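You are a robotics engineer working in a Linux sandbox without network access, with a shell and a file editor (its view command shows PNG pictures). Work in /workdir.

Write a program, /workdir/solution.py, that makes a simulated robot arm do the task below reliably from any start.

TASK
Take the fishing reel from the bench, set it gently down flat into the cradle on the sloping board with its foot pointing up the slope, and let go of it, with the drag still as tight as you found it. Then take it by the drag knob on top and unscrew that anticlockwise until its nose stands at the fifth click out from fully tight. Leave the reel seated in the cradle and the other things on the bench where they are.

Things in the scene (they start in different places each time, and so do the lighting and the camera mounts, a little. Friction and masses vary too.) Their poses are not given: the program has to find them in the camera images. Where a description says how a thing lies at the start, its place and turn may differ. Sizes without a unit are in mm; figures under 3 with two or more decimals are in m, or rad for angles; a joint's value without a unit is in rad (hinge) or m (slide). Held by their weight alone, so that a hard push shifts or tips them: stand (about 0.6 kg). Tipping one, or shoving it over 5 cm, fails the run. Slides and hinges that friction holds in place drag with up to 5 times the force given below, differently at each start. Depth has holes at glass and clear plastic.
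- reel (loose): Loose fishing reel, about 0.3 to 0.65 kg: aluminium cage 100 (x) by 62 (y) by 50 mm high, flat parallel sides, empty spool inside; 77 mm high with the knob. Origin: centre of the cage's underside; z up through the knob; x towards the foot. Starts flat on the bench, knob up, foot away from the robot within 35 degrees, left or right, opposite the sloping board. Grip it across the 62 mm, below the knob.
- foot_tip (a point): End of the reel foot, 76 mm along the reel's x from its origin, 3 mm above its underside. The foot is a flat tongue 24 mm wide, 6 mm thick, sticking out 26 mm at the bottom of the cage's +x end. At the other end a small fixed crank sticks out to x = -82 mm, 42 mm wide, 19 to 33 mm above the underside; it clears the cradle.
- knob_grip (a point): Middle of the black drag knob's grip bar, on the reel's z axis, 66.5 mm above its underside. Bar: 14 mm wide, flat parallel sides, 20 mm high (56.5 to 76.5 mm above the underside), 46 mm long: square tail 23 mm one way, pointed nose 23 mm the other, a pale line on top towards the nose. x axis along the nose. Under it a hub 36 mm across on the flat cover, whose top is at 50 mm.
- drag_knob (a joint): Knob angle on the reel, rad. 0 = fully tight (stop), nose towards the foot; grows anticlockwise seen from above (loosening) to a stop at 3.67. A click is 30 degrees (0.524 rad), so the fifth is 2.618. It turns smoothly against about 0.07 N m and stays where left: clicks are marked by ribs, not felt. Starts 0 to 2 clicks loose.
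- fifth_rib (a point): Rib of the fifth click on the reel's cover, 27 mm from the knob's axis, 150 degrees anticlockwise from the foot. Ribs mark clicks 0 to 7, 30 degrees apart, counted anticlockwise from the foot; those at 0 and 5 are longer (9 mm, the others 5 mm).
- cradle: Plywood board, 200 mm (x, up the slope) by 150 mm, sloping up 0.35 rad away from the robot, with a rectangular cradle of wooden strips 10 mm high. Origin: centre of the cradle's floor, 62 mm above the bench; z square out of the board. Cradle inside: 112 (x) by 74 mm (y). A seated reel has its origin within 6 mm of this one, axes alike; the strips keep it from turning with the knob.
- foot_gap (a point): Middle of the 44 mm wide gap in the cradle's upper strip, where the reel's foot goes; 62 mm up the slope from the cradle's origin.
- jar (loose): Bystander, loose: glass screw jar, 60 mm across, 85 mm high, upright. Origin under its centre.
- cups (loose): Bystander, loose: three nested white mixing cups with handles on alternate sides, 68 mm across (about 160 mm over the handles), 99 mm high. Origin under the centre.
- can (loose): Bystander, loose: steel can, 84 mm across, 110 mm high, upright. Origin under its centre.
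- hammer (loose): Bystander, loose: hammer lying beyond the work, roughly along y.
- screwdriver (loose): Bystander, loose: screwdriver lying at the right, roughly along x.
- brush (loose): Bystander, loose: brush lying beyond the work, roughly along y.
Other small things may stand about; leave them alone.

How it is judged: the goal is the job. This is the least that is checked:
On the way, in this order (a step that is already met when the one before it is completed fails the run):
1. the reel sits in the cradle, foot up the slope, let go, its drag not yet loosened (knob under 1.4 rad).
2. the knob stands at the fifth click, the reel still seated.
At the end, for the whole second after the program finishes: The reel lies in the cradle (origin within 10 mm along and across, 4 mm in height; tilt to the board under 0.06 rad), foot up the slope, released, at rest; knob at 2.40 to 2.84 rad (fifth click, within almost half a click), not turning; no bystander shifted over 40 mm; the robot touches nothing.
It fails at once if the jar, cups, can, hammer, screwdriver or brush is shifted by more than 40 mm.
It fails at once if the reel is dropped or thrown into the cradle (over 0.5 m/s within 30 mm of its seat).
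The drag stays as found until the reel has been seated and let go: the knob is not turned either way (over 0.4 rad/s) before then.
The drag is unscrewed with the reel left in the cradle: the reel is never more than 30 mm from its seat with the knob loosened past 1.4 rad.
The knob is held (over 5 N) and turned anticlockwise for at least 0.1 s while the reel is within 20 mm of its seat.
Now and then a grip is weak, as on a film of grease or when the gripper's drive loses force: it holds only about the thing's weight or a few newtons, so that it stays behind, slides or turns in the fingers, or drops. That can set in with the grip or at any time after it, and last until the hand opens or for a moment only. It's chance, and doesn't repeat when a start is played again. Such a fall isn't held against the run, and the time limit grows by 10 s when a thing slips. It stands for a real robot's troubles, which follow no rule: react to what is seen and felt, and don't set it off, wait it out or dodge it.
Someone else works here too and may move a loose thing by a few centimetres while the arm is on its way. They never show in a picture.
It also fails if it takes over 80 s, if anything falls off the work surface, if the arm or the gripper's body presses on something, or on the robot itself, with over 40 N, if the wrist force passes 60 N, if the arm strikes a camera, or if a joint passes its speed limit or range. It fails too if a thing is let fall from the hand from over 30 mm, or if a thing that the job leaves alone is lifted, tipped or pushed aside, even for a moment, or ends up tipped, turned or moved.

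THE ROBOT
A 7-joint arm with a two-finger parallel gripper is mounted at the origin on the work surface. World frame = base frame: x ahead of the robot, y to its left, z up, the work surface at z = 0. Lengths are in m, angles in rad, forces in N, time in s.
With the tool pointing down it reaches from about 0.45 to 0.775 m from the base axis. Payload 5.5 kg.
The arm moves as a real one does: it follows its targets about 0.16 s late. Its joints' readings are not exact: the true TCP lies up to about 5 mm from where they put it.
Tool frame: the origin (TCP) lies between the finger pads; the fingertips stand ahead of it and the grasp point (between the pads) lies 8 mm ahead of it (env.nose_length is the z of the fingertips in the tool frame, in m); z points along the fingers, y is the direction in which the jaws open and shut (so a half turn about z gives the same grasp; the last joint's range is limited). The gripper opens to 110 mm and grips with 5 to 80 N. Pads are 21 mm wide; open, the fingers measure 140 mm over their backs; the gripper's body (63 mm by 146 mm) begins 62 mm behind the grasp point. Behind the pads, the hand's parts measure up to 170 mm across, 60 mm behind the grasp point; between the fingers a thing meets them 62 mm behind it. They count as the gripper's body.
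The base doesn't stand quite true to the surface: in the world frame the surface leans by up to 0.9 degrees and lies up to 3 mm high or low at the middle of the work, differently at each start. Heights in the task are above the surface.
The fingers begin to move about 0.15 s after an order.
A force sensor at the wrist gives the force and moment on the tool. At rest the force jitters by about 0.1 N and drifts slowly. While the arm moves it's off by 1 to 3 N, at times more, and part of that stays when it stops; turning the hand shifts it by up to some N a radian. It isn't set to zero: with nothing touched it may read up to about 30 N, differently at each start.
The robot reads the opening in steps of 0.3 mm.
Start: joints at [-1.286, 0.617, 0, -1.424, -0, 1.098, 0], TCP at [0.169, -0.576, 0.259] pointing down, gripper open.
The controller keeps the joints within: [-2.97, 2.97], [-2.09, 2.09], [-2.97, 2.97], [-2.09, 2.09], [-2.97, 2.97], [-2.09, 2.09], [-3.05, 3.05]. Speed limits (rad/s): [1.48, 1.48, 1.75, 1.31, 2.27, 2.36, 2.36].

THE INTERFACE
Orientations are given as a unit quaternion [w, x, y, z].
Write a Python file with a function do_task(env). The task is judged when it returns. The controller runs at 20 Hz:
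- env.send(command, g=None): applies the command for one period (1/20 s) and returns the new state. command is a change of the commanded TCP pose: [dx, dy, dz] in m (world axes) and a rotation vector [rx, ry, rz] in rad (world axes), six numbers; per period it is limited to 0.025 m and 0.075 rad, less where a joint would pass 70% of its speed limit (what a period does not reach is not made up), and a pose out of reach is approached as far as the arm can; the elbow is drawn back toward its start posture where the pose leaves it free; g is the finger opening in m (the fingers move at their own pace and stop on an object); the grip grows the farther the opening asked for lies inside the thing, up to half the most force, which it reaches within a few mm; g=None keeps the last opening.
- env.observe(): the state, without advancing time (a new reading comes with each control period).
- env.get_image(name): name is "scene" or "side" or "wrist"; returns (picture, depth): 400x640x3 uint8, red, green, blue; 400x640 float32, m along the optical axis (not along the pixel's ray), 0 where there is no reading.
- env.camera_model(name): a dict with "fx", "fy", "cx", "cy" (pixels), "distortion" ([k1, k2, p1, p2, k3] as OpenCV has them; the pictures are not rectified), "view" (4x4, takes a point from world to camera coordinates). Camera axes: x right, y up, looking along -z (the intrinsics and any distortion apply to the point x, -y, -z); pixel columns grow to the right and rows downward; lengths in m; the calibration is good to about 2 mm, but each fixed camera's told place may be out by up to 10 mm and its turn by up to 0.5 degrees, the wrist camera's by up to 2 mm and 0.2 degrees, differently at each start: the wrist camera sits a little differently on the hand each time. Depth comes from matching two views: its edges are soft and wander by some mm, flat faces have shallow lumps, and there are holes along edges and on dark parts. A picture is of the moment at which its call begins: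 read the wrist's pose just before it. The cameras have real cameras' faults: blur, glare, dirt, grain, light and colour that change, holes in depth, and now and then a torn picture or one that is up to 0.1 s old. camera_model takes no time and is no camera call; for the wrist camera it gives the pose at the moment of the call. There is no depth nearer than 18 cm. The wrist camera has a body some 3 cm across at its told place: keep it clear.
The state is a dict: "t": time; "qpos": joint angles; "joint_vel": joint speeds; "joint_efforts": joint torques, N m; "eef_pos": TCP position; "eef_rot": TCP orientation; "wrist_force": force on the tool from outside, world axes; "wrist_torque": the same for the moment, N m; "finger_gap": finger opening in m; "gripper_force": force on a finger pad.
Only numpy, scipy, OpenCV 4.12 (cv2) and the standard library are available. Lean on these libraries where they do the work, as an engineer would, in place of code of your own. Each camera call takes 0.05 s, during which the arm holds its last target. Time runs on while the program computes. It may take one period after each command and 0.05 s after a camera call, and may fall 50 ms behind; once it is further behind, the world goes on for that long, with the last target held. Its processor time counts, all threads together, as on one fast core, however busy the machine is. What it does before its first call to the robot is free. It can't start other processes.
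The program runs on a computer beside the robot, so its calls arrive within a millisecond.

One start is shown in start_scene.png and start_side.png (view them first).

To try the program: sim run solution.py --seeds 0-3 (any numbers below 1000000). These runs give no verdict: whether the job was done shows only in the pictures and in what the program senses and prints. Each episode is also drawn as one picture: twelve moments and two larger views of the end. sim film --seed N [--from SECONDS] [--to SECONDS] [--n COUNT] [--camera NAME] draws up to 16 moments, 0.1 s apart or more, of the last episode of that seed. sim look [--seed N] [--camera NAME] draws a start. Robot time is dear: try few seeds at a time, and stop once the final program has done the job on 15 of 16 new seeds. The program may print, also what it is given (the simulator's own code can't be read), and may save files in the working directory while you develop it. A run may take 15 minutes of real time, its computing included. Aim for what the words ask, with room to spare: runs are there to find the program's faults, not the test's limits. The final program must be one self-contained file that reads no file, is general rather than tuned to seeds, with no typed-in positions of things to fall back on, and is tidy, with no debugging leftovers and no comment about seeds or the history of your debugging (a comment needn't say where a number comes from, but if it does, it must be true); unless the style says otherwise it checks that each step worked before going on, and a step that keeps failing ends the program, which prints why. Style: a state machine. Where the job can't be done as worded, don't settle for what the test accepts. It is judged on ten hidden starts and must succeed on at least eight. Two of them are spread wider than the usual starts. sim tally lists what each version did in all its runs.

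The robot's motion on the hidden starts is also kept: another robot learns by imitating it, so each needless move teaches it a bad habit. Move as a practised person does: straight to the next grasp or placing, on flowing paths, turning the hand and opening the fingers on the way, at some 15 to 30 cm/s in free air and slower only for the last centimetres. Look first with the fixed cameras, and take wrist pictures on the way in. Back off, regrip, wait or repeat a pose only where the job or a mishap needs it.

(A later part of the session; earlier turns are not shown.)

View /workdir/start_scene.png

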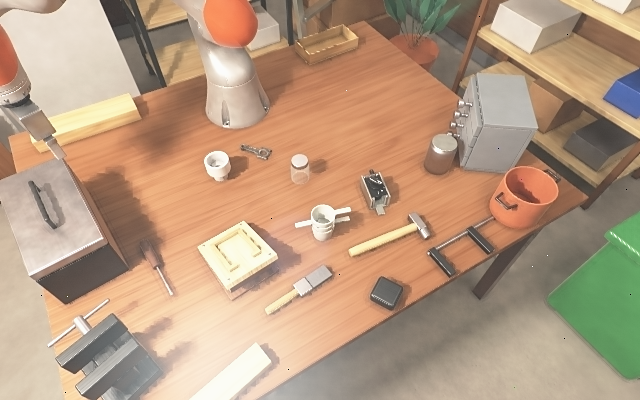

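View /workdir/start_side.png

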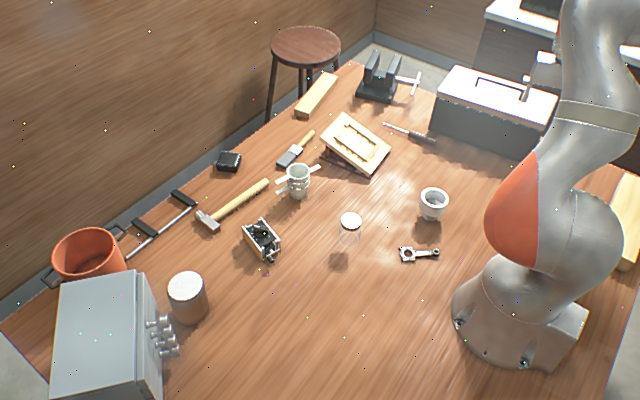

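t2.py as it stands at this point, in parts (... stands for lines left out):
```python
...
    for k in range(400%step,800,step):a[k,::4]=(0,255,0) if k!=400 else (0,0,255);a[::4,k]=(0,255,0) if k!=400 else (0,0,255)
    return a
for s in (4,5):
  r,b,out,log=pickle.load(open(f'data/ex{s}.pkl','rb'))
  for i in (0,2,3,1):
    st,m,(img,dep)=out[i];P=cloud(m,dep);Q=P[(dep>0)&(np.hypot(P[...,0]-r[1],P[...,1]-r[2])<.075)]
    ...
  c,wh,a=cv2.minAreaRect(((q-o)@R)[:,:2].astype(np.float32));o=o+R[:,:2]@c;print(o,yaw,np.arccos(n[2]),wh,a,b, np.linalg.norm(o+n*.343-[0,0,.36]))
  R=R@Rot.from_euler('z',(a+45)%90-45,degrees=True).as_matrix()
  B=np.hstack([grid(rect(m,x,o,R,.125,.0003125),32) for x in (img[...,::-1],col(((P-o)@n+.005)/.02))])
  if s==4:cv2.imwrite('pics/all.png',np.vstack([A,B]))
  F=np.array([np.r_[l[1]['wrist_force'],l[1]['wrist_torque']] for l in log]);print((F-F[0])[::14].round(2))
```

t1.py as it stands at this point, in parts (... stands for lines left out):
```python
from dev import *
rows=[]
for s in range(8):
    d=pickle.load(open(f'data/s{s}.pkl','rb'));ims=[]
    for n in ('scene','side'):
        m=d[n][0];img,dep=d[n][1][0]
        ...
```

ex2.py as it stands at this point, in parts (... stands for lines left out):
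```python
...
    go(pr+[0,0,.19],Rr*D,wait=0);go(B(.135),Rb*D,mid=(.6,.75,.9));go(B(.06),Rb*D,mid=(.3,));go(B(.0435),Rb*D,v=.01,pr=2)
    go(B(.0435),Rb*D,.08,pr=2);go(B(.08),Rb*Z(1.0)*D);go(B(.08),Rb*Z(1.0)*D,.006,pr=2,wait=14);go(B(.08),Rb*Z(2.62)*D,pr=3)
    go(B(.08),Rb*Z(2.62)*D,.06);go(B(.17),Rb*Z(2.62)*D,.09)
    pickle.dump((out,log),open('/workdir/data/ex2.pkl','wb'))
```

```bash
cd /workdir; cat > solution.py <<'E'
"""Seat the fishing reel in its cradle, then unscrew the drag knob to the fifth click.

The fixed cameras give rough places, the wrist camera refines them on the way in, and the force
sensor ends the setting down. Class Job is the state machine. Units are m, rad, N and s; poses are
4x4 matrices. The "hand" frame is the tool frame turned half round its y axis: z points up the
wrist and x towards the wrist camera, so that it is parallel to the frame of a reel it holds.
"""
from collections import Counter, deque, namedtuple
from enum import Enum, auto
from functools import lru_cache
from itertools import product

import cv2
import numpy as np
from scipy.spatial.transform import Rotation

cv2.setNumThreads(1)

# The things.
CAGE_WIDTH, COVER_Z = 0.062, 0.050
BAR_WIDTH, KNOB_TOP = 0.014, 0.0765
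CLICK = np.pi / 6
FIFTH_CLICK = 5 * CLICK
LOOSENED = 1.4
SLOPE, CRADLE_Z, STRIP_Z = 0.35, 0.062, 0.010

# The robot.
PERIOD = 0.05
HALF_TURN = np.diag([-1.0, 1.0, -1.0])
SHOULDER = np.array([0.0, 0.0, 0.36])
WRIST_TO_TCP = 0.263
FOLDED_REACH = 0.414  # least distance from shoulder to wrist that the elbow allows, with a margin
LAST_JOINT_RANGE = 2.99
FINGERTIP, FINGER_THICKNESS, PAD_HALF = 0.021, 0.015, 0.0105
BODY_Z, BODY_HALF = 0.052, (0.032, 0.085)

# The motion.
TRAVEL, DESCEND, CAREFUL, CREEP = 0.28, 0.15, 0.016, 0.004
TURN_RATE = 1.25
ACCELERATION, TURN_ACCELERATION = 1.0, 5.0
KNOB_GRIP_Z = 0.0805  # TCP over the reel's underside: the fingertips just clear the hub
REEL_SQUEEZE = 0.054  # wider than the knob is long, so that a slipping reel is not caught by it
KNOB_SQUEEZE = 0.007
BUMP_FORCE, TOUCH_FORCE = 18.0, 3.0
MAX_TRIES = 4


class Failure(Exception):
    """The job cannot be carried on."""


class Bump(Exception):
    """The hand met something where the way should have been free."""


# ---------------------------------------------------------------------------------- geometry

def pose(position=(0, 0, 0), rotation=np.eye(3)):
    result = np.eye(4)
    result[:3, :3], result[:3, 3] = rotation, position
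    return result


def offset(x=0.0, y=0.0, z=0.0, yaw=0.0):
    c, s = np.cos(yaw), np.sin(yaw)
    return pose((x, y, z), [[c, -s, 0], [s, c, 0], [0, 0, 1]])


def rotation_of(vector):
    return cv2.Rodrigues(np.array(vector, float))[0]


def rotation_between(start, end):
    return Rotation.from_matrix(end[:3, :3] @ start[:3, :3].T).as_rotvec()


def transform(frame, points):
    return points @ np.swapaxes(frame[..., :3, :3], -1, -2) + frame[..., None, :3, 3]


def relative(frame, other):
    return np.linalg.inv(frame) @ other


def distance(a, b):
    return np.linalg.norm(a[:3, 3] - b[:3, 3])


def near(a, b, length, angle):
    return distance(a, b) < length and np.linalg.norm(rotation_between(a, b)) < angle


def wrap(angle, centre=0.0):
    return (angle - centre + np.pi) % (2 * np.pi) - np.pi + centre


def azimuth(frame):
    return np.arctan2(frame[1, 3], frame[0, 3])


def tilt_to(normal):
    """Rotation vector of the shortest turn from straight up to a unit normal."""
    angle = np.arccos(np.clip(normal[2], -1, 1))
    return np.array([-normal[1], normal[0], 0.0]) / np.sinc(angle / np.pi)


def tilt_of(frame):
    return np.linalg.norm(tilt_to(frame[:3, 2]))


def yaw_of(frame):
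    """Turn about the frame's own z axis that is left once its tilt is taken out."""
    return np.arctan2(frame[1, 0] - frame[0, 1], frame[0, 0] + frame[1, 1])


def to_coordinates(frame, yaw_centre):
    """Position, tilt and unwrapped yaw: the six numbers in which paths are laid out."""
    return np.r_[frame[:3, 3], tilt_to(frame[:3, 2])[:2], wrap(yaw_of(frame), yaw_centre)]


def from_coordinates(c):
    return pose(c[:3], rotation_of((c[3], c[4], 0))) @ offset(yaw=c[5])


def fit_plane(frame, points, tolerances):
    """The frame lifted and tilted so that its xy plane fits the points near it, or None."""
    local = transform(np.linalg.inv(frame), points)
    design = np.c_[local[:, :2], np.ones(len(local))]
    plane = np.zeros(3)
    for tolerance in tolerances:
        close = np.abs(local[:, 2] - design @ plane) < tolerance
        if close.sum() < 60:
            return None
        plane = np.linalg.lstsq(design[close], local[close, 2], rcond=None)[0]
    normal = np.array([-plane[0], -plane[1], 1.0])
    return frame @ pose((0, 0, plane[2]), rotation_of(tilt_to(normal / np.linalg.norm(normal))))


def within_reach(hand):
    """The hand pose, leant outwards about the TCP if the elbow cannot fold enough for it."""
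    hand = hand.copy()
    for _ in range(3):
        arm = hand[:3, 3] + WRIST_TO_TCP * hand[:3, 2] - SHOULDER
        length = np.linalg.norm(arm)
        if length < FOLDED_REACH:
            lean = np.cross(hand[:3, 2], arm / length) * (FOLDED_REACH - length) / WRIST_TO_TCP
            hand[:3, :3] = rotation_of(lean) @ hand[:3, :3]
    return hand


# ---------------------------------------------------------------------------------- pictures

@lru_cache(maxsize=None)
def lens(fx, fy, cx, cy, distortion, size):
    """Maps that undistort a picture, and the ray through each undistorted pixel."""
    matrix = np.array([[fx, 0, cx], [0, fy, cy], [0, 0, 1]])
    maps = cv2.initUndistortRectifyMap(matrix, np.array(distortion), None, matrix, size, cv2.CV_32FC1)
    u, v = np.meshgrid(np.arange(size[0]), np.arange(size[1]))
    return maps, np.dstack([(u - cx) / fx, (cy - v) / fy, -np.ones(u.shape)]).astype(np.float32)


def sample(image, pixels):
    return cv2.remap(image, pixels.astype(np.float32), None, cv2.INTER_LINEAR)


class Shot:
    """An undistorted picture, its points in the world, and how the hand stood at the time."""

    def __init__(self, model, picture, depth, hand, gap):
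        self.view, self.hand, self.gap = np.asarray(model["view"]), hand, gap
        self.focal = np.array([-model["fx"], model["fy"]])
        self.centre = np.array([model["cx"], model["cy"]])
        maps, rays = lens(model["fx"], model["fy"], model["cx"], model["cy"],
                          tuple(model["distortion"]), depth.shape[::-1])
        camera = np.linalg.inv(self.view)
        self.eye = camera[:3, 3]
        self.depth = cv2.medianBlur(cv2.remap(depth, *maps, cv2.INTER_NEAREST), 3)
        self.valid = self.depth > 0
        self.points = cv2.transform(rays * self.depth[..., None], camera[:3])
        # In blue, bare metal and pale marks stand out from both the black cover and the wood.
        blue = cv2.remap(cv2.medianBlur(picture[..., 2].copy(), 3), *maps, cv2.INTER_LINEAR)
        self.paleness = cv2.log(cv2.GaussianBlur(blue.astype(np.float32), (0, 0), 0.8) + 25)

    def project(self, frame, points):
        """Pixels of points given in a frame, or in each of a stack of frames."""
        seen = transform(self.view @ frame, points)
        return seen[..., :2] / seen[..., 2:] * self.focal + self.centre

    def cloud(self, stride):
        return self.points[::stride, ::stride][self.valid[::stride, ::stride]].astype(float)

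    def heights(self, frame):
        return cv2.transform(self.points, np.linalg.inv(frame)[2:3])

    def silhouette(self, frame, boxes):
        """Mask of the pixels covered by boxes, each given by its x, y and z ranges."""
        mask = np.zeros(self.depth.shape, np.uint8)
        for box in boxes:
            corners = self.project(frame, np.array(list(product(*box))))
            cv2.fillConvexPoly(mask, cv2.convexHull(corners.round().astype(np.int32)), 255)
        return mask


# ------------------------------------------------------- rough places from the fixed cameras

def reel_relief(x, y):
    """Heights of the reel as the fixed cameras see it, and where they are to be compared."""
    knob, cage = np.hypot(x, y) < 0.017, (abs(x) < 0.05) & (abs(y) < 0.033)
    crank = (x > -0.082) & (x < 0) & (abs(y) < 0.021)
    return np.select([knob, cage, crank], [0.066, 0.048, 0.025]), (abs(x) < 0.085) & (abs(y) < 0.056)


def board_relief(x, y):
    """The same for the sloping board."""
    board = (abs(x) < 0.094) & (abs(y) < 0.076)
    return board * (CRADLE_Z + 0.002 + x * np.tan(SLOPE)), (abs(x) < 0.11) & (abs(y) < 0.092)


class HeightMap:
    """Heights above the bench on a grid over the arm's working area."""

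    CELL, CORNER, SHAPE, TEMPLATE = 0.007, np.array([0.22, -0.58]), (98, 167), 19

    def __init__(self, shots):
        heights = np.zeros(self.SHAPE, np.float32)
        for shot in shots:
            points = shot.cloud(1)
            points = points[self.cells(points)[1] & (points[:, 2] > -0.08)]
            bench = fit_plane(offset(z=np.median(points[:, 2])), points[::12], (0.02, 0.01, 0.005))
            if bench is None:
                continue
            # Rescaling each ray so that the bench lies at zero takes out the depth's bias.
            bench_z = bench[2, 3] - points[:, :2] @ bench[:2, 2]
            points = shot.eye + (points - shot.eye) * (shot.eye[2] / (shot.eye[2] - bench_z))[:, None]
            cells, inside = self.cells(points)
            np.maximum.at(heights, tuple(cells[inside].T), points[inside, 2].astype(np.float32))
        self.heights = np.minimum(cv2.medianBlur(heights, 3), 0.2)
        self.places = np.moveaxis(np.indices(self.SHAPE), 0, -1) * self.CELL + self.CORNER

    def cells(self, points):
        cells = np.rint((points[:, :2] - self.CORNER) / self.CELL).astype(int)
        return cells, ((cells >= 0) & (cells < self.SHAPE)).all(axis=1)

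    def find(self, relief, yaws, worst):
        """Pose on the bench where a relief fits best, or None if its rms misfit is over worst."""
        ticks = np.arange(-self.TEMPLATE, self.TEMPLATE + 1) * self.CELL
        x, y = np.meshgrid(ticks, ticks, indexing="ij")
        least, found = worst ** 2, None
        for yaw in yaws:
            c, s = np.cos(yaw), np.sin(yaw)
            shape, mask = (a.astype(np.float32) for a in relief(c * x + s * y, c * y - s * x))
            misfits = cv2.matchTemplate(self.heights, shape, cv2.TM_SQDIFF, mask=mask) / mask.sum()
            misfit, _, (column, row), _ = cv2.minMaxLoc(misfits)
            if misfit < least:
                least = misfit
                found = offset(*self.places[row + self.TEMPLATE, column + self.TEMPLATE], yaw=yaw)
        return found

    def tallest_between(self, start, end, width):
        ends = self.cells(np.array([start[:3, 3], end[:3, 3]]))[0][:, ::-1].tolist()
        lane = cv2.line(np.zeros(self.SHAPE, np.uint8), *ends, 1, int(width / self.CELL))
        return float(self.heights[lane > 0].max(initial=0))


# ------------------------------------------------------------- poses from the wrist's depth

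# A layer is a level top face: its height, the tolerance on that, and rectangles (x0, x1, y0, y1).
REEL_LAYERS = (
    (COVER_Z, 0.009, ((-0.038, 0.038, -0.031, 0.031), (-0.05, 0.05, 0.018, 0.031),
                      (-0.05, 0.05, -0.031, -0.018))),
    (0.029, 0.008, ((-0.082, -0.06, 0.007, 0.021), (-0.061, -0.055, -0.021, 0.021))),
)
CRADLE_LAYERS = (
    (0.0, 0.015, ((-0.1, 0.1, -0.075, 0.075),)),
    (STRIP_Z, 0.005, ((-0.068, 0.068, 0.037, 0.048), (-0.068, 0.068, -0.048, -0.037),
                      (0.056, 0.068, 0.022, 0.048), (0.056, 0.068, -0.048, -0.022),
                      (-0.068, -0.056, -0.048, 0.048))),
)


def level_grid(half, cell):
    return np.meshgrid(*(np.arange(-n, n + 1) * cell for n in half), indexing="ij")


@lru_cache(maxsize=None)
def outline_template(rectangles, cell):
    """Weights that are positive just inside the rectangles' outline and negative just outside."""
    band = 0.007
    half = np.ceil((np.abs(rectangles).reshape(-1, 2, 2).max(axis=(0, 2)) + band) / cell).astype(int)
    x, y = level_grid(half, cell)
    inset = np.max([np.min([x - x0, x1 - x, y - y0, y1 - y], axis=0)
                    for x0, x1, y0, y1 in rectangles], axis=0)
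    return (np.clip(inset / 0.002, -1, 1) * (np.abs(inset) < band + cell / 4)).astype(np.float32), half


def match_layers(shot, frame, layers, reach, turn):
    """Slide and turn a frame in its plane until the layers' outlines fit the depth picture.

    Returns the frame and the share, at most 1, of the visible outline that agrees with it.
    """
    heights = shot.heights(frame)
    # On the face counts 1 and below it -1; hidden by something higher, or unread, counts nothing.
    labels = [(np.abs(heights - z) < tolerance).astype(np.float32) - (heights <= z - tolerance)
              for z, tolerance, _ in layers]
    labels = [label * shot.valid for label in labels]
    agreement = 0.0
    for cell, span, yaws in ((0.0025, reach, np.arange(-turn, turn + 0.01, 0.05)),
                             (0.001, 0.004, np.linspace(-0.036, 0.036, 7))):
        margin = round(span / cell)
        turned = np.array([frame @ offset(yaw=yaw) for yaw in yaws])
        scores, views = 0.0, []
        for (z, _, rectangles), label in zip(layers, labels):
            template, half = outline_template(rectangles, cell)
            rows, columns = 2 * (half + margin) + 1
            corners = np.array(list(product((0, rows - 1), (0, columns - 1))))
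            pixels = shot.project(turned, np.c_[(corners - half - margin) * cell, np.full(4, z)])
            flats = [cv2.warpPerspective(label, cv2.getPerspectiveTransform(
                np.float32(p), np.float32(corners[:, ::-1])), (columns, rows)) for p in pixels]
            scores += np.array([cv2.matchTemplate(flat, template, cv2.TM_CCORR) for flat in flats])
            views.append((template, flats))
        k, i, j = np.unravel_index(np.argmax(scores), scores.shape)
        frame = turned[k] @ offset((i - margin) * cell, (j - margin) * cell)
        visible = sum(np.abs(t * flats[k][i:i + t.shape[0], j:j + t.shape[1]]).sum() for t, flats in views)
        whole = sum(np.abs(t).sum() for t, _ in views)
        agreement = scores[k, i, j] / max(visible, 0.15 * whole)
    return frame, agreement


def locate_cradle(shot, guess):
    """The cradle's pose from a guess good to a few centimetres, or None."""
    points = shot.cloud(3)
    local = transform(np.linalg.inv(guess), points)
    about = (np.abs(local) < (0.12, 0.09, 0.025)).all(axis=1)
    counts, levels = np.histogram(local[about, 2], 10, (-0.025, 0.025))
    level = levels[np.argmax(counts)] + 0.0025
    board = fit_plane(guess @ offset(z=level), points[about], (0.007, 0.004, 0.0025, 0.0015))
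    if board is None or abs(tilt_of(board) - SLOPE) > 0.05:
        return None
    cradle, agreement = match_layers(shot, board, CRADLE_LAYERS, 0.05, 0.2)
    return cradle if agreement > 0.7 else None


def flat_faces(shot):
    """Frames on the upturned faces of about the size of the reel's top, x along their length."""
    filled = cv2.medianBlur(shot.depth, 5)
    steps = cv2.morphologyEx(filled, cv2.MORPH_GRADIENT, np.ones((3, 3), np.uint8))
    smooth = ((filled > 0) & (steps < 0.0035)).astype(np.uint8)
    _, labels, stats, _ = cv2.connectedComponentsWithStats(smooth, connectivity=4)
    cloud = shot.points[::2, ::2][smooth[::2, ::2] > 0].astype(float)
    sizes = stats[:, cv2.CC_STAT_AREA]
    for label in np.flatnonzero((sizes > 600) & (sizes < 25000)):
        points = shot.points[::2, ::2][labels[::2, ::2] == label].astype(float)
        face = fit_plane(pose(points.mean(axis=0)), points, (0.05, 0.005, 0.003, 0.0015, 0.001))
        if face is None or face[2, 3] < 0.035 or tilt_of(face) > 0.7:
            continue
        around = cloud[np.linalg.norm(cloud - face[:3, 3], axis=1) < 0.085]
        local = transform(np.linalg.inv(face), around)
        level = np.abs(local[:, 2]) < 0.003
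        if level.sum() < 60:
            continue
        centre, sides, degrees = cv2.minAreaRect(local[level, :2].astype(np.float32))
        if 0.045 < min(sides) < 0.09 and max(sides) > 0.06:
            face = face @ offset(*centre, yaw=np.radians(degrees + 90 * (sides[0] < sides[1])))
            face = fit_plane(face, around[level], (0.003, 0.0015, 0.001))
            if face is not None:
                yield face


def locate_reel(shot, guess):
    """Pose and knob angle of an upright reel anywhere in the depth picture, or None."""
    for face in sorted(flat_faces(shot), key=lambda f: distance(f, guess))[:3]:
        fits = [match_layers(shot, face @ offset(z=-COVER_Z, yaw=yaw), REEL_LAYERS, 0.025, 0.15)
                for yaw in (0, np.pi)]
        sightings = [fit_edges(shot, reel, read_knob(shot, reel), LYING)
                     for reel, agreement in fits if agreement > 0.5]
        best = max(sightings, key=lambda s: s.quality, default=None)
        if best is not None and best.quality > GOOD_FIT:
            return best
    return None


# ------------------------------------------- the reel from its edges, also too near for depth

Sighting = namedtuple("Sighting", "pose knob quality")
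GOOD_FIT = 0.5
# How far an edge fit may stray from its start: x, y, z, turns about them, and the knob.
LYING = np.array([0.005, 0.005, 1e-5, 1e-4, 1e-4, 0.1, 0.2])
HELD = np.array([0.005, 0.002, 0.005, 0.002, 0.1, 0.01, 1e-4])
FREE = np.array([0.005, 0.005, 0.003, 0.02, 0.02, 0.1, 1e-4])


def edge(start, end, z, count):
    """Rows of a point and a normal along an edge that has its paler side on the left."""
    along = np.subtract(end, start)
    points = start + np.outer((np.arange(count) + 0.5) / count, along)
    normal = np.array([-along[1], along[0], 0]) / np.linalg.norm(along)
    return np.c_[points, np.full(count, z), np.tile(normal, (count, 1))]


def pale_stripe(x0, x1, half, z, count):
    corners = [(x0, -half), (x1, -half), (x1, half), (x0, half), (x0, -half)]
    return np.vstack([edge(a, b, z, n) for a, b, n in zip(corners, corners[1:], (count, 1, count, 1))])


def turn_edges(edges, angle):
    return (edges.reshape(-1, 3) @ offset(yaw=angle)[:3, :3].T).reshape(-1, 6)


HALF_TOP = np.vstack([edge((-0.036, 0.026), (0.036, 0.026), COVER_Z, 14),
                      edge((0.048, 0.031), (-0.048, 0.031), COVER_Z, 14),
                      edge((0.038, 0.016), (0.038, -0.016), COVER_Z, 7),
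                      edge((0.05, 0.027), (0.05, 0.03), COVER_Z, 2),
                      edge((0.05, -0.03), (0.05, -0.027), COVER_Z, 2)])
LONG_RIB = pale_stripe(0.0225, 0.0315, 0.001, 0.051, 4)
SHORT_RIB = pale_stripe(0.0225, 0.0275, 0.001, 0.051, 2)
TOP_EDGES = np.vstack([HALF_TOP, turn_edges(HALF_TOP, np.pi)]
                      + [turn_edges(LONG_RIB, click * CLICK) for click in (0, 5)]
                      + [turn_edges(SHORT_RIB, click * CLICK) for click in (1, 2, 4, 6, 7)])
FOOT_EDGES = np.vstack([edge((0.054, -0.012), (0.075, -0.012), 0.006, 4),
                        edge((0.076, -0.011), (0.076, 0.011), 0.006, 7),
                        edge((0.075, 0.012), (0.054, 0.012), 0.006, 4)])
KNOB_LINE = pale_stripe(0.001, 0.017, 0.0013, KNOB_TOP, 8)


def hand_mask(shot):
    inner, outer = shot.gap / 2 - 0.002, shot.gap / 2 + FINGER_THICKNESS + 0.002
    width, length = (-PAD_HALF - 0.003, PAD_HALF + 0.003), (-FINGERTIP - 0.002, BODY_Z)
    body = ((-BODY_HALF[0], BODY_HALF[0] + 0.002), (-0.2, 0.2), (BODY_Z, BODY_Z + 0.012))
    return shot.silhouette(shot.hand, [(width, (inner, outer), length),
                                       (width, (-outer, -inner), length), body])


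def unmasked(shot, reel, edges, mask):
    return edges[sample(~mask, shot.project(reel, edges[:, :3])[None])[0] == 255]


def visible_edges(shot, reel, knob):
    """The edges of the reel's body that neither the hand nor the reel itself hides."""
    hand = hand_mask(shot)
    bar = shot.silhouette(reel @ offset(yaw=knob), [((-0.023, 0.021), (-0.007, 0.007), (0.056, KNOB_TOP))])
    cage = shot.silhouette(reel, [((-0.05, 0.05), (-0.031, 0.031), (0.006, COVER_Z))])
    return np.vstack([unmasked(shot, reel, TOP_EDGES, hand | bar),
                      unmasked(shot, reel, FOOT_EDGES, hand | cage)])


def best_contrast(shot, frames, edges, spread):
    """Index of the frame in which the edges best part pale from dark, spread to either side."""
    pale, dark = (sample(shot.paleness, shot.project(frames, edges[:, :3] + side * edges[:, 3:]))
                  for side in (spread, -spread))
    return int(np.argmax(np.tanh((pale - dark) / 0.3).sum(axis=1)))


def read_knob(shot, reel):
    angles = np.arange(-0.2, 3.9, 0.04)
    return angles[best_contrast(shot, np.array([reel @ offset(yaw=a) for a in angles]), KNOB_LINE, 0.0013)]


def fit_edges(shot, reel, knob, freedom):
    """Refine the reel's pose and knob angle by drawing its edges onto those in the picture."""
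    body = visible_edges(shot, reel, knob)
    line = unmasked(shot, reel, turn_edges(KNOB_LINE, knob), hand_mask(shot))
    if len(body) < 20:
        return Sighting(reel, knob, 0.0)

    def placed(change):
        return reel @ pose(change[:3], rotation_of(change[3:6]))

    def drawn(change, across=0.0):
        edges = np.vstack([body, turn_edges(line, change[6])])
        return shot.project(placed(change), edges[:, :3] + across * edges[:, 3:])

    change = np.zeros(7)
    for span in (6, 5, 4, 3, 3, 3):
        pixels = drawn(change)
        normals = drawn(change, 1e-4) - pixels
        normals /= np.linalg.norm(normals, axis=1, keepdims=True)
        ticks = np.arange(-span - 1, span + 1.1, 0.25)
        profiles = sample(shot.paleness, pixels[:, None] + ticks[:, None] * normals[:, None])
        steepest = np.argmax(np.exp(profiles[:, 8:]) - np.exp(profiles[:, :-8]), axis=1)
        contrast = (profiles[:, 8:] - profiles[:, :-8])[np.arange(len(pixels)), steepest]
        misses = ticks[4:-4][steepest]
        weights = np.clip(contrast / 0.15, 0, 1) / (1 + (3 * misses / span) ** 2) ** 2
        slopes = np.array([((drawn(change + nudge) - pixels) * normals).sum(axis=1) / 1e-5
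                           for nudge in 1e-5 * np.eye(7)])
        change += np.linalg.solve((slopes * weights) @ slopes.T + np.diag(freedom ** -2),
                                  (slopes * weights) @ misses - change / freedom ** 2)
    return Sighting(placed(change), knob + change[6], np.mean((np.abs(misses) < 1.6) & (contrast > 0.04)))


def pose_grid(x=(0,), y=(0,), z=(0,), pitch=(0,), yaw=(0,)):
    """Every combination of the given shifts and turns about the middle of the reel's cover."""
    grid = np.array(list(product(x, y, z, pitch, yaw)))
    poses = np.tile(np.eye(4), (len(grid), 1, 1))
    poses[:, :3, 3], poses[:, :3, :3] = grid[:, :3], Rotation.from_euler("yz", grid[:, 3:]).as_matrix()
    return offset(z=COVER_Z) @ poses @ offset(z=-COVER_Z)


SLIDES = pose_grid(x=np.linspace(-0.008, 0.008, 9), y=np.linspace(-0.008, 0.008, 9),
                   yaw=np.linspace(-0.2, 0.2, 9))
SLIPS = pose_grid(x=np.linspace(-0.01, 0.01, 11), z=np.linspace(-0.024, 0.006, 11),
                  pitch=np.linspace(-0.42, 0.42, 13))


def track_reel(shot, guess, knob, moves, freedom):
    """The reel near a guess, from which it may have made one of the moves, or None."""
    best = fit_edges(shot, guess, knob, freedom)
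    edges = visible_edges(shot, guess, knob)
    if best.quality < 0.85 and len(edges):
        starts = guess @ moves
        moved = fit_edges(shot, starts[best_contrast(shot, starts, edges, 0.0012)], knob, freedom)
        best = max(best, moved, key=lambda s: s.quality)
    return best if best.quality > GOOD_FIT else None


def plan_grasp(reel, cloud):
    """Hand pose in the reel's frame and finger opening that keep clear of the reel's neighbours."""
    x, y, z = transform(np.linalg.inv(reel), cloud).T
    others = (abs(y) > 0.04) & (abs(y) < 0.11) & (abs(x) < 0.07) & (z > 0.012)
    x, y, z = x[others], abs(y[others]), z[others]

    def cost(choice):
        along, height, opening = choice
        fingers = np.max([abs(x - along) - PAD_HALF, y - opening / 2 - FINGER_THICKNESS,
                          height - FINGERTIP - z], axis=0)
        body = np.max([abs(x - along) - BODY_HALF[0], y - BODY_HALF[1], height + BODY_Z - z], axis=0)
        clearance = np.partition(np.minimum(fingers, body), 4)[4] if len(x) > 4 else 1.0
        return 10 * max(0, 0.008 - clearance) + abs(along) + height - opening / 2

    along, height, opening = min(product((0, -0.008, 0.008, -0.016, 0.016),
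                                         (0.041, 0.046, 0.051, 0.056, 0.06), (0.09, 0.082, 0.074)), key=cost)
    return offset(x=along, z=height), opening


# ----------------------------------------------------------------------------------- the arm

# A leg of a route ends at a goal, or is cut short within `blend` of it if another leg follows.
Leg = namedtuple("Leg", "goal speed blend")


class Arm:
    """Streams smooth commands along a route that may be replaced at any time."""

    def __init__(self, env):
        self.env = env
        self.read(env.observe())
        self.sent = self.hand
        self.target = to_coordinates(self.hand, azimuth(self.hand))
        self.velocity = np.zeros(6)
        self.route = []
        self.opening = self.sent_opening = min(self.gap, 0.11)
        self.finger_speed = 0.1
        self.forces = deque([self.force], maxlen=12)
        self.still_periods = 0

    def read(self, state):
        self.state = state
        tool = Rotation.from_quat(np.roll(state["eef_rot"], -1)).as_matrix()
        self.hand = pose(state["eef_pos"], tool @ HALF_TURN)
        self.time, self.gap, self.grip = state["t"], state["finger_gap"], state["gripper_force"]
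        self.force = np.array(state["wrist_force"])

    def look(self, camera="wrist"):
        self.read(self.env.observe())
        model = self.env.camera_model(camera)
        return Shot(model, *self.env.get_image(camera), self.hand, self.gap)

    def leg(self, hand, speed, blend=0.001, yaw_centre=None):
        """A leg to a hand pose, reached with the yaw nearest to yaw_centre or to the present one."""
        return Leg(to_coordinates(hand, self.target[5] if yaw_centre is None else yaw_centre), speed, blend)

    def follow(self, *legs):
        self.route = list(legs)

    def move_fingers(self, opening, speed=0.1):
        self.opening, self.finger_speed = opening, speed

    def halt(self, back=(0, 0, 0)):
        """Call the target back to where the hand is now, or a little further."""
        self.target = to_coordinates(pose(back) @ self.hand, self.target[5])
        self.velocity, self.route = np.zeros(6), []

    def push(self):
        """The force that has come on within the last half second."""
        return self.force - np.median(list(self.forces)[:6], axis=0)

    def wanted_velocity(self):
        while len(self.route) > 1 and np.linalg.norm((self.route[0].goal - self.target)[:3]) < self.route[0].blend:
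            self.route.pop(0)
        if not self.route:
            return np.zeros(6)
        error = self.route[0].goal - self.target
        length, angle = np.linalg.norm(error[:3]) + 1e-9, np.linalg.norm(error[3:]) + 1e-9
        onward = len(self.route) > 1
        exit_speed = min(self.route[1].speed, 0.1) if onward else 0.0
        speed = min(self.route[0].speed, np.sqrt(ACCELERATION * length + exit_speed ** 2))
        rate = min(TURN_RATE, np.sqrt(TURN_ACCELERATION * angle))
        return error * min(speed / length, rate / angle, 10 + exit_speed / length, 1 / PERIOD)

    def tick(self, guarded=True):
        """Advance one control period along the route."""
        change = self.wanted_velocity() - self.velocity
        self.velocity += change / max(1, np.linalg.norm(change[:3]) / (ACCELERATION * PERIOD),
                                      np.linalg.norm(change[3:]) / (TURN_ACCELERATION * PERIOD))
        self.target = self.target + self.velocity * PERIOD
        wanted = within_reach(from_coordinates(self.target))
        step = np.r_[wanted[:3, 3] - self.sent[:3, 3], rotation_between(self.sent, wanted)]
        step /= max(1, np.linalg.norm(step[:3]) / 0.016, np.linalg.norm(step[3:]) / 0.07)
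        self.sent = pose(self.sent[:3, 3] + step[:3], rotation_of(step[3:]) @ self.sent[:3, :3])
        stroke = self.finger_speed * PERIOD
        self.sent_opening += np.clip(self.opening - self.sent_opening, -stroke, stroke)
        self.read(self.env.send(step, float(self.sent_opening)))

        # The controller drops what it cannot follow; at a standstill the readings show how much.
        self.still_periods = self.still_periods + 1 if np.abs(step).max() < 1e-4 else 0
        if self.still_periods > 9 and not near(self.hand, self.sent, 0.001, 0.008):
            self.sent, self.target = self.hand, to_coordinates(self.hand, self.target[5])
        self.forces.append(self.force)
        if guarded and np.linalg.norm(self.push()) > BUMP_FORCE:
            raise Bump

    def arrived(self, length=0.0015, angle=0.012):
        if len(self.route) != 1:
            return not self.route
        return near(self.hand, within_reach(from_coordinates(self.route[0].goal)), length, angle)

    def periods(self, seconds, guarded=True):
        """Keep moving for up to that long, yielding after each period."""
        end = self.time + seconds - 1e-6
        while self.time < end:
            self.tick(guarded)
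            yield

    def run_until(self, condition, seconds=10.0, guarded=True):
        return condition() or any(condition() for _ in self.periods(seconds, guarded))

    def close_on(self, width, squeeze):
        """Close the fingers gently; true if they then press on something of that width."""
        self.move_fingers(squeeze)
        self.run_until(lambda: self.holds(width) and self.grip > 25, 1.2)
        return self.holds(width)

    def holds(self, width):
        return abs(self.gap - width) < 0.003 and self.grip > 15

    def let_go(self, opening):
        clear = min(self.gap + 0.008, opening - 0.002)
        self.sent_opening = self.gap
        self.move_fingers(opening, 0.15)
        if not self.run_until(lambda: self.gap > clear and self.grip < 1, 1.5, guarded=False):
            raise Failure("the fingers do not open")
        self.forget_forces()

    def forget_forces(self):
        self.forces.clear()
        self.forces.append(self.force)


# ----------------------------------------------------------------------------------- the job

class State(Enum):
    SURVEY = auto()
    APPROACH = auto()
    GRASP = auto()
    LIFT = auto()
    PUT_BACK = auto()
    CARRY = auto()
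    SEAT = auto()
    GRIP_KNOB = auto()
    TURN = auto()
    INSPECT = auto()
    SEARCH = auto()
    DONE = auto()


class Job:
    """The state machine: each state is the method of its name, and returns the next state."""

    def __init__(self, env):
        self.arm = Arm(env)
        self.bench = None  # height map
        self.reel = None  # where the reel was last known to lie
        self.cradle = None
        self.knob = 0.0
        self.grasp_pose, self.grasp_opening = offset(z=0.041), 0.09
        self.in_hand = None  # the held reel's pose in the hand's frame
        self.picked_from = None

    def run(self):
        state, visits = State.SURVEY, Counter()
        while state is not State.DONE:
            visits[state] += 1
            if visits[state] > MAX_TRIES:
                raise Failure(f"step {state.name} was tried {MAX_TRIES} times without finishing the job")
            try:
                state = getattr(self, state.name.lower())()
            except Bump:
                state = self.back_off(state)
        self.note(f"done: the reel is seated and its knob stands at {self.knob:.2f} rad")

    def note(self, message):
        print(f"{self.arm.time:5.1f} s  {message}")

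    def mishap(self, message, next_state):
        self.note(message)
        return next_state

    # States, in their usual order.

    def survey(self):
        """Find the reel and the board roughly with the fixed cameras."""
        self.bench = HeightMap([self.arm.look("scene"), self.arm.look("side")])
        board = self.bench.find(board_relief, np.linspace(-0.7, 0.7, 15), 0.028)
        self.reel = self.bench.find(reel_relief, np.linspace(-1.05, 1.05, 15), 0.022)
        if board is None or self.reel is None:
            return self.mishap("the fixed cameras do not show both reel and board", State.SURVEY)
        self.cradle = board @ pose((0, 0, CRADLE_Z), rotation_of((0, -SLOPE, 0)))
        return State.APPROACH

    def approach(self):
        """Swing over the reel and start down, until two wrist pictures agree on its pose."""
        arm = self.arm
        arm.move_fingers(0.09)
        above = offset(*self.reel[:3, 3] + (0, 0, 0.215), yaw=yaw_of(self.reel))
        arm.follow(*self.swing_to(above), self.leg_to_reel(offset(z=0.145), 0.09))
        arm.run_until(lambda: distance(arm.hand, above) < 0.03 or arm.arrived())
        clouds, last = [], None
        for _ in range(7):
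            shot = arm.look()
            arm.tick()
            seen = locate_reel(shot, self.reel)
            if seen is not None:
                self.reel, self.knob = seen.pose, seen.knob
                arm.follow(self.leg_to_reel(offset(z=0.145), 0.09))
                clouds.append(shot.cloud(3))
            arm.tick()
            if seen and last and near(seen.pose, last.pose, 0.003, 0.04) and abs(seen.knob - last.knob) < 0.1:
                self.plan_pick(np.vstack(clouds))
                return State.GRASP
            last = seen or last
            arm.tick()
        return self.mishap("the reel is not where it was expected", State.SEARCH)

    def grasp(self):
        """Go down round the cage, with a last look that it is still there, and close."""
        arm = self.arm
        lined_up = offset(z=0.14 - self.grasp_pose[2, 3]) @ self.grasp_pose
        legs = [self.leg_to_reel(lined_up, DESCEND, 0.008)] if self.height_over(self.reel, arm.sent) > 0.14 else []
        arm.follow(*legs, self.leg_to_reel(self.grasp_pose, DESCEND))
        arm.move_fingers(self.grasp_opening)
        arm.run_until(lambda: self.height_over(self.reel, arm.hand) < 0.125)
        if not any(self.reel_unmoved() for _ in range(2)):
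            arm.halt()
            return self.mishap("the reel has been moved", State.APPROACH)
        arm.run_until(lambda: arm.arrived(0.008, 0.03))
        if not arm.close_on(CAGE_WIDTH, REEL_SQUEEZE):
            self.note("no firm grip on the cage")
            return self.regrasp()
        self.picked_from, self.in_hand = self.reel, relative(arm.hand, self.reel)
        self.update_in_hand(arm.look(), SLIDES)
        return State.LIFT

    def lift(self):
        """Start up and over towards the cradle, and see that the reel comes along."""
        arm, gripped = self.arm, self.in_hand
        clear = max(self.bench.tallest_between(self.reel, self.cradle, 0.18), 0.1) + 0.045
        raised = offset(z=max(clear - self.reel[2, 3], 0.06)) @ arm.hand
        hover = max((clear - self.cradle[2, 3]) / np.cos(SLOPE), 0.105)
        arm.follow(arm.leg(raised, TRAVEL, 0.045), self.leg_to_seat(self.cradle, hover, TRAVEL, 0.025),
                   self.leg_to_seat(self.cradle, 0.055, 0.07))
        for height in (0.012, 0.06):
            arm.run_until(lambda: distance(arm.hand @ gripped, self.reel) > height or not arm.holds(CAGE_WIDTH), 2)
            seen = any(self.update_in_hand(arm.look(), SLIPS) for _ in range(2))
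            if not (seen and arm.holds(CAGE_WIDTH) and near(self.in_hand, gripped, 0.005, 0.1)):
                arm.halt()
                return self.mishap("the reel slips as it is lifted", State.PUT_BACK)
        return State.CARRY

    def put_back(self):
        """Set a badly held reel down where it came from, to take it afresh."""
        self.set_down(self.picked_from)
        return self.regrasp()

    def carry(self):
        """Come in over the cradle, until two wrist pictures agree on its pose."""
        arm = self.arm
        arm.run_until(lambda: len(arm.route) == 1 or self.dropped())
        arm.run_until(self.dropped, 0.2)
        last = None
        for _ in range(8):
            if self.dropped():
                arm.follow()
                self.reel = arm.hand @ self.in_hand
                return self.mishap("the reel has slipped out of the hand", State.SEARCH)
            shot = arm.look()
            self.update_in_hand(shot, SLIPS)
            arm.tick()
            seen = locate_cradle(shot, self.cradle)
            if seen is not None:
                self.cradle = seen
                if last is not None and near(seen, last, 0.0025, 0.03):
                    return State.SEAT
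                last = seen
                arm.follow(self.leg_to_seat(self.cradle, 0.055, 0.07))
            arm.run_until(self.dropped, 0.1)
        self.note("the wrist camera does not find the cradle")
        arm.follow(self.leg_to_seat(self.cradle @ offset(x=-0.06), 0.15, DESCEND))
        arm.run_until(lambda: arm.arrived(0.01, 0.05))
        return State.CARRY

    def seat(self):
        """Lower the reel into the cradle and let go."""
        # A little below the middle, the reel has less far to slide once it is let go.
        landed = self.set_down(self.cradle @ offset(x=-0.001))
        self.arm.let_go(0.078)
        if not (landed and self.seated(self.reel)):
            return self.mishap("the reel may not have reached its seat", State.INSPECT)
        return State.GRIP_KNOB

    def grip_knob(self):
        """Rise off the cage, turn the jaws in line with the knob's bar and close on it."""
        arm = self.arm
        turn = self.turn_to_bar()
        yaw_centre = arm.target[5] + turn
        across = yaw_of(relative(self.reel, arm.hand)) + turn

        def leg_to_bar():
            return arm.leg(self.flat_in_cradle() @ offset(z=KNOB_GRIP_Z, yaw=across), DESCEND, yaw_centre=yaw_centre)

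        rise = KNOB_GRIP_Z - self.height_over(self.reel, arm.hand)
        if rise > 0.005:
            arm.follow(arm.leg(pose(rise * self.cradle[:3, 2]) @ arm.hand, DESCEND))
            arm.run_until(lambda: self.height_over(self.reel, arm.sent) > COVER_Z + FINGERTIP + 0.002)
        arm.follow(leg_to_bar())
        arm.run_until(lambda: arm.arrived(0.005, 0.5))
        arm.move_fingers(0.04, 0.15)
        arm.run_until(lambda: arm.arrived(0.003, 0.06))
        if not (self.watch_reel(FREE) and self.seated(self.reel)):
            return self.mishap("the reel does not look seated", State.INSPECT)
        arm.follow(leg_to_bar())
        arm.run_until(lambda: arm.arrived(0.006, 0.15))
        if not arm.close_on(BAR_WIDTH, KNOB_SQUEEZE):
            self.note("no firm grip on the knob")
            return self.regrip_knob()
        return State.TURN

    def turn(self):
        """Unscrew the knob, watching the reel, which turns along until it meets the strips."""
        arm = self.arm
        start, unloaded = arm.route[-1].goal.copy(), arm.force
        start_yaw = self.reel_yaw()
        # The hand's yaw for the fifth click, were the reel to lie square in the cradle.
        square = start[5] + FIFTH_CLICK - self.knob - start_yaw
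        goal, yaws = start.copy(), deque([start_yaw], maxlen=3)

        def turn_until(remaining):
            goal[5] = square + np.median(yaws)
            arm.follow(Leg(goal, CAREFUL, 0))
            for _ in arm.periods(5, guarded=False):
                load = arm.force - unloaded
                size = np.linalg.norm(load)
                goal[:3] += load * 7e-6 * max(0, 1 - 10 / (size + 1e-9))  # give way to over 10 N
                if size > 40 or not arm.holds(BAR_WIDTH):
                    arm.halt()
                    return False
                if abs(goal[5] - wrap(yaw_of(arm.hand), arm.target[5])) < remaining:
                    break
            hand_yaw = wrap(yaw_of(arm.hand), arm.target[5])
            self.knob = FIFTH_CLICK + hand_yaw - square - self.reel_yaw()
            if self.watch_reel(FREE):
                yaws.append(self.reel_yaw())
            self.knob = FIFTH_CLICK + hand_yaw - square - self.reel_yaw()
            return True

        held = all(turn_until(remaining) for remaining in (0.9, 0.65, 0.4, 0.015))
        if held and abs(self.knob - FIFTH_CLICK) > 0.06:
            yaws.append(yaws[-1])
            held = turn_until(0.015)
        if not held:
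            self.note("the knob slips or jams in the fingers")
            return self.regrip_knob()
        return State.INSPECT

    def inspect(self):
        """Let go, draw back, and judge seat and knob from where the depth picture shows them."""
        arm = self.arm
        arm.let_go(0.09)
        rise = 0.175 - self.height_over(self.cradle, arm.hand)
        arm.follow(arm.leg(pose(rise * self.cradle[:3, 2]) @ arm.hand, TRAVEL))
        arm.run_until(lambda: arm.arrived(0.002, 0.02))
        verdict = "the reel is not to be seen at the cradle", State.SEARCH
        for _ in range(3):
            shot = arm.look()
            seen, cradle = locate_reel(shot, self.cradle), locate_cradle(shot, self.cradle)
            if cradle is not None:
                self.cradle = cradle
            if seen is None:
                continue
            self.reel, self.knob = seen.pose, seen.knob
            if not self.seated(self.reel):
                verdict = "the reel is not seated", State.APPROACH
            elif abs(self.knob - FIFTH_CLICK) > 0.11:
                verdict = f"the knob stands at {self.knob:.2f} rad", State.GRIP_KNOB
            else:
                return State.DONE
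        if verdict[1] is State.APPROACH and self.knob > LOOSENED:
            raise Failure("the reel has left its seat and must not be lifted with the drag loosened")
        return self.mishap(*verdict)

    def search(self):
        """Look for a reel that has fallen or been moved: from above, then with the fixed cameras."""
        arm = self.arm
        arm.move_fingers(0.09)
        arm.follow(arm.leg(offset(*self.reel[:2, 3], 0.27, yaw_of(arm.hand)), TRAVEL))
        arm.run_until(lambda: arm.arrived(0.005, 0.03))
        seen = locate_reel(arm.look(), self.reel)
        if seen is not None:
            self.reel = seen.pose
            return State.APPROACH
        bench = HeightMap([arm.look("scene"), arm.look("side")])
        found = bench.find(reel_relief, np.linspace(-np.pi, np.pi, 36, endpoint=False), 0.019)
        if found is None:
            return self.mishap("no reel is to be seen lying knob up", State.SEARCH)
        self.reel = found
        return State.APPROACH

    # Recoveries.

    def back_off(self, state):
        arm = self.arm
        self.note(f"unexpected contact in step {state.name}")
        arm.halt(0.003 * arm.push() / np.linalg.norm(arm.push()))
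        arm.follow(arm.leg(from_coordinates(arm.target) @ offset(z=0.03), DESCEND))
        holding = state in (State.LIFT, State.PUT_BACK, State.CARRY, State.SEAT) and arm.holds(CAGE_WIDTH)
        if not holding:
            route, arm.route = arm.route, []
            arm.let_go(max(arm.gap, self.grasp_opening))
            arm.follow(*route)
        arm.run_until(lambda: arm.arrived(0.005, 0.05), 2, guarded=False)
        arm.forget_forces()
        if holding:
            self.reel = arm.hand @ self.in_hand
            return State.LIFT
        return State.INSPECT if state in (State.GRIP_KNOB, State.INSPECT) else State.SEARCH

    def regrasp(self):
        self.arm.let_go(self.grasp_opening)
        return State.GRASP if self.watch_reel(FREE) else State.SEARCH

    def regrip_knob(self):
        self.arm.let_go(0.056)
        self.reel = self.flat_in_cradle()
        if self.watch_reel(LYING) and abs(self.knob - FIFTH_CLICK) > 0.06:
            return State.GRIP_KNOB
        return State.INSPECT

    # Paths.

    def swing_to(self, goal):
        """Legs on an arc round the base to a goal, rising first if the hand is low."""
        arm, legs = self.arm, []
        start, end = arm.target.copy(), to_coordinates(goal, azimuth(goal))
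        if start[2] < end[2] - 0.05:
            start[2] = end[2]
            legs.append(Leg(start, TRAVEL, 0.05))
        bearings = np.arctan2(start[1], start[0]), azimuth(goal)
        radii = np.hypot(*start[:2]), np.hypot(*end[:2])
        for share in np.linspace(0, 1, int(abs(bearings[1] - bearings[0]) / 0.08) + 2)[1:-1]:
            via = start + share * (end - start)
            bearing, radius = np.interp(share, (0, 1), bearings), np.interp(share, (0, 1), radii)
            via[:3] = radius * np.cos(bearing), radius * np.sin(bearing), start[2] + share ** 3 * (end - start)[2]
            legs.append(Leg(via, TRAVEL, 0.1))
        return legs + [Leg(end, TRAVEL, 0.025)]

    def leg_to_reel(self, where, speed, blend=0.001):
        return self.arm.leg(self.reel @ where, speed, blend, azimuth(self.reel))

    def leg_to_seat(self, seat, height, speed, blend=0.001):
        """A leg that brings the held reel to a height over a seat."""
        return self.arm.leg(seat @ offset(z=height) @ np.linalg.inv(self.in_hand), speed, blend, azimuth(seat))

    def plan_pick(self, cloud):
        """Choose the grasp, pitched about the jaws' axis as far as the reach at the cradle needs."""
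        grasp, self.grasp_opening = plan_grasp(self.reel, cloud)
        for pitch in np.arange(0, 0.3, 0.02):
            self.grasp_pose = grasp @ pose(rotation=rotation_of((0, pitch, 0)))
            wrist = self.cradle @ offset(z=0.02) @ self.grasp_pose @ offset(z=WRIST_TO_TCP)
            if np.linalg.norm(wrist[:3, 3] - SHOULDER) > FOLDED_REACH + 0.01:
                break

    def set_down(self, seat):
        """Lower the held reel onto a seat until it bears on it; false if it is lost or meets nothing."""
        arm, up = self.arm, seat[:3, 2]
        stages = ((0.04, 0.12, 0.01), (STRIP_Z + 0.003, 0.1, 0.001), (0.003, CAREFUL, 0.0003), (-0.008, CREEP, 0))
        looks, landed = [0.045, 0.022], False

        def aim():
            now = self.height_over(seat, arm.sent @ self.in_hand)
            arm.follow(*(self.leg_to_seat(seat, *stage) for stage in stages if stage[0] < max(now, 0)))

        aim()
        for _ in arm.periods(10, guarded=False):
            self.reel = arm.hand @ self.in_hand
            height = self.height_over(seat, self.reel)
            if arm.push() @ up > (TOUCH_FORCE if height < 0.005 else 2.5 * TOUCH_FORCE):
                landed = True
                break
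            if self.dropped() or arm.arrived():
                break
            if looks and height < looks[0]:
                looks.pop(0)
                self.update_in_hand(arm.look(), SLIPS)
                aim()
        arm.halt()
        return landed

    def turn_to_bar(self):
        """The least turn that lines the jaws up with the bar and leaves the last joint room to unscrew."""
        aligned = wrap(self.knob - yaw_of(relative(self.reel, self.arm.hand)))
        joint = self.arm.state["qpos"][6]  # it counts down as the hand turns anticlockwise
        to_go = FIFTH_CLICK - self.knob + 0.14 - self.reel_yaw()

        def cost(turn):
            furthest = max(abs(joint - turn), abs(joint - turn - to_go))
            return max(furthest, LAST_JOINT_RANGE), abs(turn)

        return min(aligned + np.pi * np.arange(-2, 3), key=cost)

    # Checks.

    @staticmethod
    def height_over(frame, other):
        return relative(frame, other)[2, 3]

    def dropped(self):
        return self.arm.gap < CAGE_WIDTH - 0.005

    def seated(self, reel):
        local = relative(self.cradle, reel)
        return ((np.abs(local[:3, 3]) < (0.0095, 0.0095, 0.004)).all()
                and tilt_of(local) < 0.06 and abs(yaw_of(local)) < 0.25)

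    def reel_yaw(self):
        return yaw_of(relative(self.cradle, self.reel))

    def flat_in_cradle(self):
        """The reel's pose, laid exactly onto the cradle's floor."""
        return self.cradle @ offset(*relative(self.cradle, self.reel)[:2, 3], yaw=self.reel_yaw())

    def reel_unmoved(self):
        seen = track_reel(self.arm.look(), self.reel, self.knob, SLIDES, FREE)
        return seen is not None and np.linalg.norm(relative(self.reel, seen.pose)[:2, 3]) < 0.005

    def watch_reel(self, freedom):
        """Update the lying reel's pose from a close picture; false if it cannot be made out."""
        for _ in range(2):
            seen = track_reel(self.arm.look(), self.reel, self.knob, SLIDES, freedom)
            if seen is not None:
                self.reel, self.knob = seen.pose, seen.knob
                return True
        return False

    def update_in_hand(self, shot, moves):
        """Update the held reel's pose in the hand; false if it cannot be made out."""
        seen = track_reel(shot, shot.hand @ self.in_hand, self.knob, moves, HELD)
        if seen is not None:
            self.in_hand = relative(shot.hand, seen.pose)
        return seen is not None


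def do_task(env):
    job = Job(env)
    try:
        job.run()
    except Failure as failure:
        job.note(f"giving up: {failure}")
E
cat > harness.py <<'E'

# ---- development harness
import pickle as _p, time as _t
_L={'shots':[],'log':[],'fits':[]}
_f=lambda T:np.r_[to_coordinates(T,0)[:3]*1e3,np.degrees(to_coordinates(T,0)[3:])].round(1).tolist()
_si=Shot.__init__
def _init(self,*a):
    self.n=len(_L['shots']);_L['shots'].append(a);_si(self,*a)
Shot.__init__=_init
def _wrap(name):
    fn=globals()[name]
    def w(shot,*a):
        t=_t.process_time();r=fn(shot,*a);t=_t.process_time()-t;j=_L['job']
        if r is None:s=None
        elif name=='locate_cradle':s=_f(r)
        else:
            held=name=='track_reel' and a[-1] is HELD;c=distance(r.pose,j.cradle)<.05
            s=('hand' if held else 'crad' if c else 'w',_f(relative(shot.hand,r.pose) if held else relative(j.cradle,r.pose) if c else r.pose),round(float(r.knob),2),round(float(r.quality),2))
        _L['fits'].append((name,shot.n,a[:2],tuple(r) if isinstance(r,tuple) else r))
        _L['txt'].append(f'   {j.arm.time:.2f} #{shot.n} {name} {s} {t*1e3:.0f}ms');return r
    globals()[name]=w
for _n in('locate_cradle','locate_reel','track_reel'):_wrap(_n)
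def _ws(n):
    fn=getattr(Job,n)
    def w(self):
        _L['job']=self;_L['st']=n;_L['txt'].append(f'{self.arm.time:.2f} {n} q={self.arm.state["qpos"].round(2)} F={self.arm.force.round(1)}'+(f' {_f(self.reel)} {_f(self.cradle)}' if n=='approach' else f' {_f(self.grasp_pose)} {self.grasp_opening}' if n=='grasp' else f' {_f(relative(self.cradle,self.reel))}' if n=='grip_knob' else ''));return fn(self)
    setattr(Job,n,w)
for _s in State:
    if _s is not State.DONE:_ws(_s.name.lower())
_rd=Arm.read
def _read(self,s):_rd(self,s);_L['log'].append((_L.get('st'),s))
Arm.read=_read
_do=do_task
def do_task(env):
    _L['txt']=[]
    try:_do(env)
    finally:
        _L.pop('job');k=int(abs(env.camera_model('scene')['view'][0][3])*1e7);print('KEY',k)
        _p.dump(_L,open(f'/workdir/data/k{k}.pkl','wb'))
E
cat > go.py <<'E'
import subprocess,sys,re,os,pickle
open('dbg.py','w').write(open('solution.py').read()+open('harness.py').read()+(open(os.environ['X']).read() if 'X' in os.environ else ''))
o=subprocess.run(['sim','run','dbg.py','--seeds',sys.argv[1]],capture_output=True,text=True);o=o.stdout+o.stderr
for l in o.splitlines():
    m=re.match(r'seed (\d+):',l)
    if m:s=m[1]
    m=re.search(r'KEY (\d+)',l)
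    if m:
        os.rename(f'data/k{m[1]}.pkl',f'data/r{s}.pkl')
        if len(sys.argv)>2:print('\n'.join(pickle.load(open(f'data/r{s}.pkl','rb'))['txt']))
    else:print(l.replace("peaks (forces smoothed over 0.04 s; joint_speed as a share of its limit)",''))
E
cat > off.py <<'E'
from solution import *
import pickle,time
f=lambda T:None if T is None else np.r_[to_coordinates(T,0)[:3]*1e3,np.degrees(to_coordinates(T,0)[3:])].round(1).tolist()
def args(o):
    s,m,(img,dep)=o;return m,img,dep,pose(s['eef_pos'],Rotation.from_quat(np.roll(s['eef_rot'],-1)).as_matrix()@HALF_TURN),s['finger_gap']
def draw(a,reel,knob,k=2,box=(160,40,480,360)):
    sh=Shot(*a);m=a[0];maps,_=lens(m['fx'],m['fy'],m['cx'],m['cy'],tuple(m['distortion']),(640,400))
    im=cv2.resize(cv2.remap(a[1],*maps,1)[...,::-1],None,fx=k,fy=k,interpolation=cv2.INTER_CUBIC)
    hm=hand_mask(sh);cv2.drawContours(im,[c*k for c in cv2.findContours(hm,0,1)[0]],-1,(255,0,0),1)
    if reel is not None:
        E=np.vstack([visible_edges(sh,reel,knob),unmasked(sh,reel,turn_edges(KNOB_LINE,knob),hm)])
        for p in (sh.project(reel,E[:,:3])+.5)*k-.5:cv2.circle(im,tuple(p.round().astype(int).tolist()),1,(0,255,0),-1)
    return im[box[1]*k:box[3]*k,box[0]*k:box[2]*k]
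def sheet(l,n=3):
    l=l+[l[0]*0]*(-len(l)%n);cv2.imwrite('pics/all.png',np.vstack([np.hstack(l[i:i+n]) for i in range(0,len(l),n)]))
E
cat > t3.py <<'E'
from off import *
for s in range(8):
    d=pickle.load(open(f'data/s{s}.pkl','rb'));t=time.process_time()
    H=HeightMap([Shot(d[n][0],*d[n][1][0],np.eye(4),0) for n in('scene','side')])
    print(s,f(H.find(board_relief,np.linspace(-.7,.7,15),.028)),f(H.find(reel_relief,np.linspace(-1.05,1.05,15),.022)),time.process_time()-t)
for s in (4,5):
    r,b,out,log=pickle.load(open(f'data/ex{s}.pkl','rb'))
    for o in out[:4]:
        x=locate_reel(Shot(*args(o)),offset(r[1],r[2]));print(x and (f(x.pose),x[1:]))
    C=offset(b[1],b[2],.062,b[3])@pose(rotation=rotation_of((0,-.35,0)))
    for o in out[4:]:print(f(locate_cradle(Shot(*args(o)),C)))
out,log=pickle.load(open('data/ex2.pkl','rb'));ims=[]
for i,o in enumerate(out):
    t=time.process_time();sh=Shot(*args(o));t1=time.process_time()
    if i<3 or i==19:x=locate_reel(sh,offset(.55,-.24) if i<3 else C)
    elif i<5 or i>13:x=track_reel(sh,R,k if i<17 else 2.5,SLIDES,FREE)
    else:x=track_reel(sh,sh.hand@ih,k,SLIPS,HELD)
    t2=time.process_time()
    if x:R,k=x[:2];ih=relative(sh.hand,R)
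    print(i,x and (f(R),f(ih),np.round(x[1:],2)),f(locate_cradle(sh,C)) if i>6 else '',np.round([t1-t,t2-t1,time.process_time()-t2],3),o[0]['wrist_force'].round(1))
    if i in(2,5,13,15,17,19):ims.append(draw(args(o),R,k))
sheet(ims)
E
OMP_NUM_THREADS=1 python3 t3.py
```

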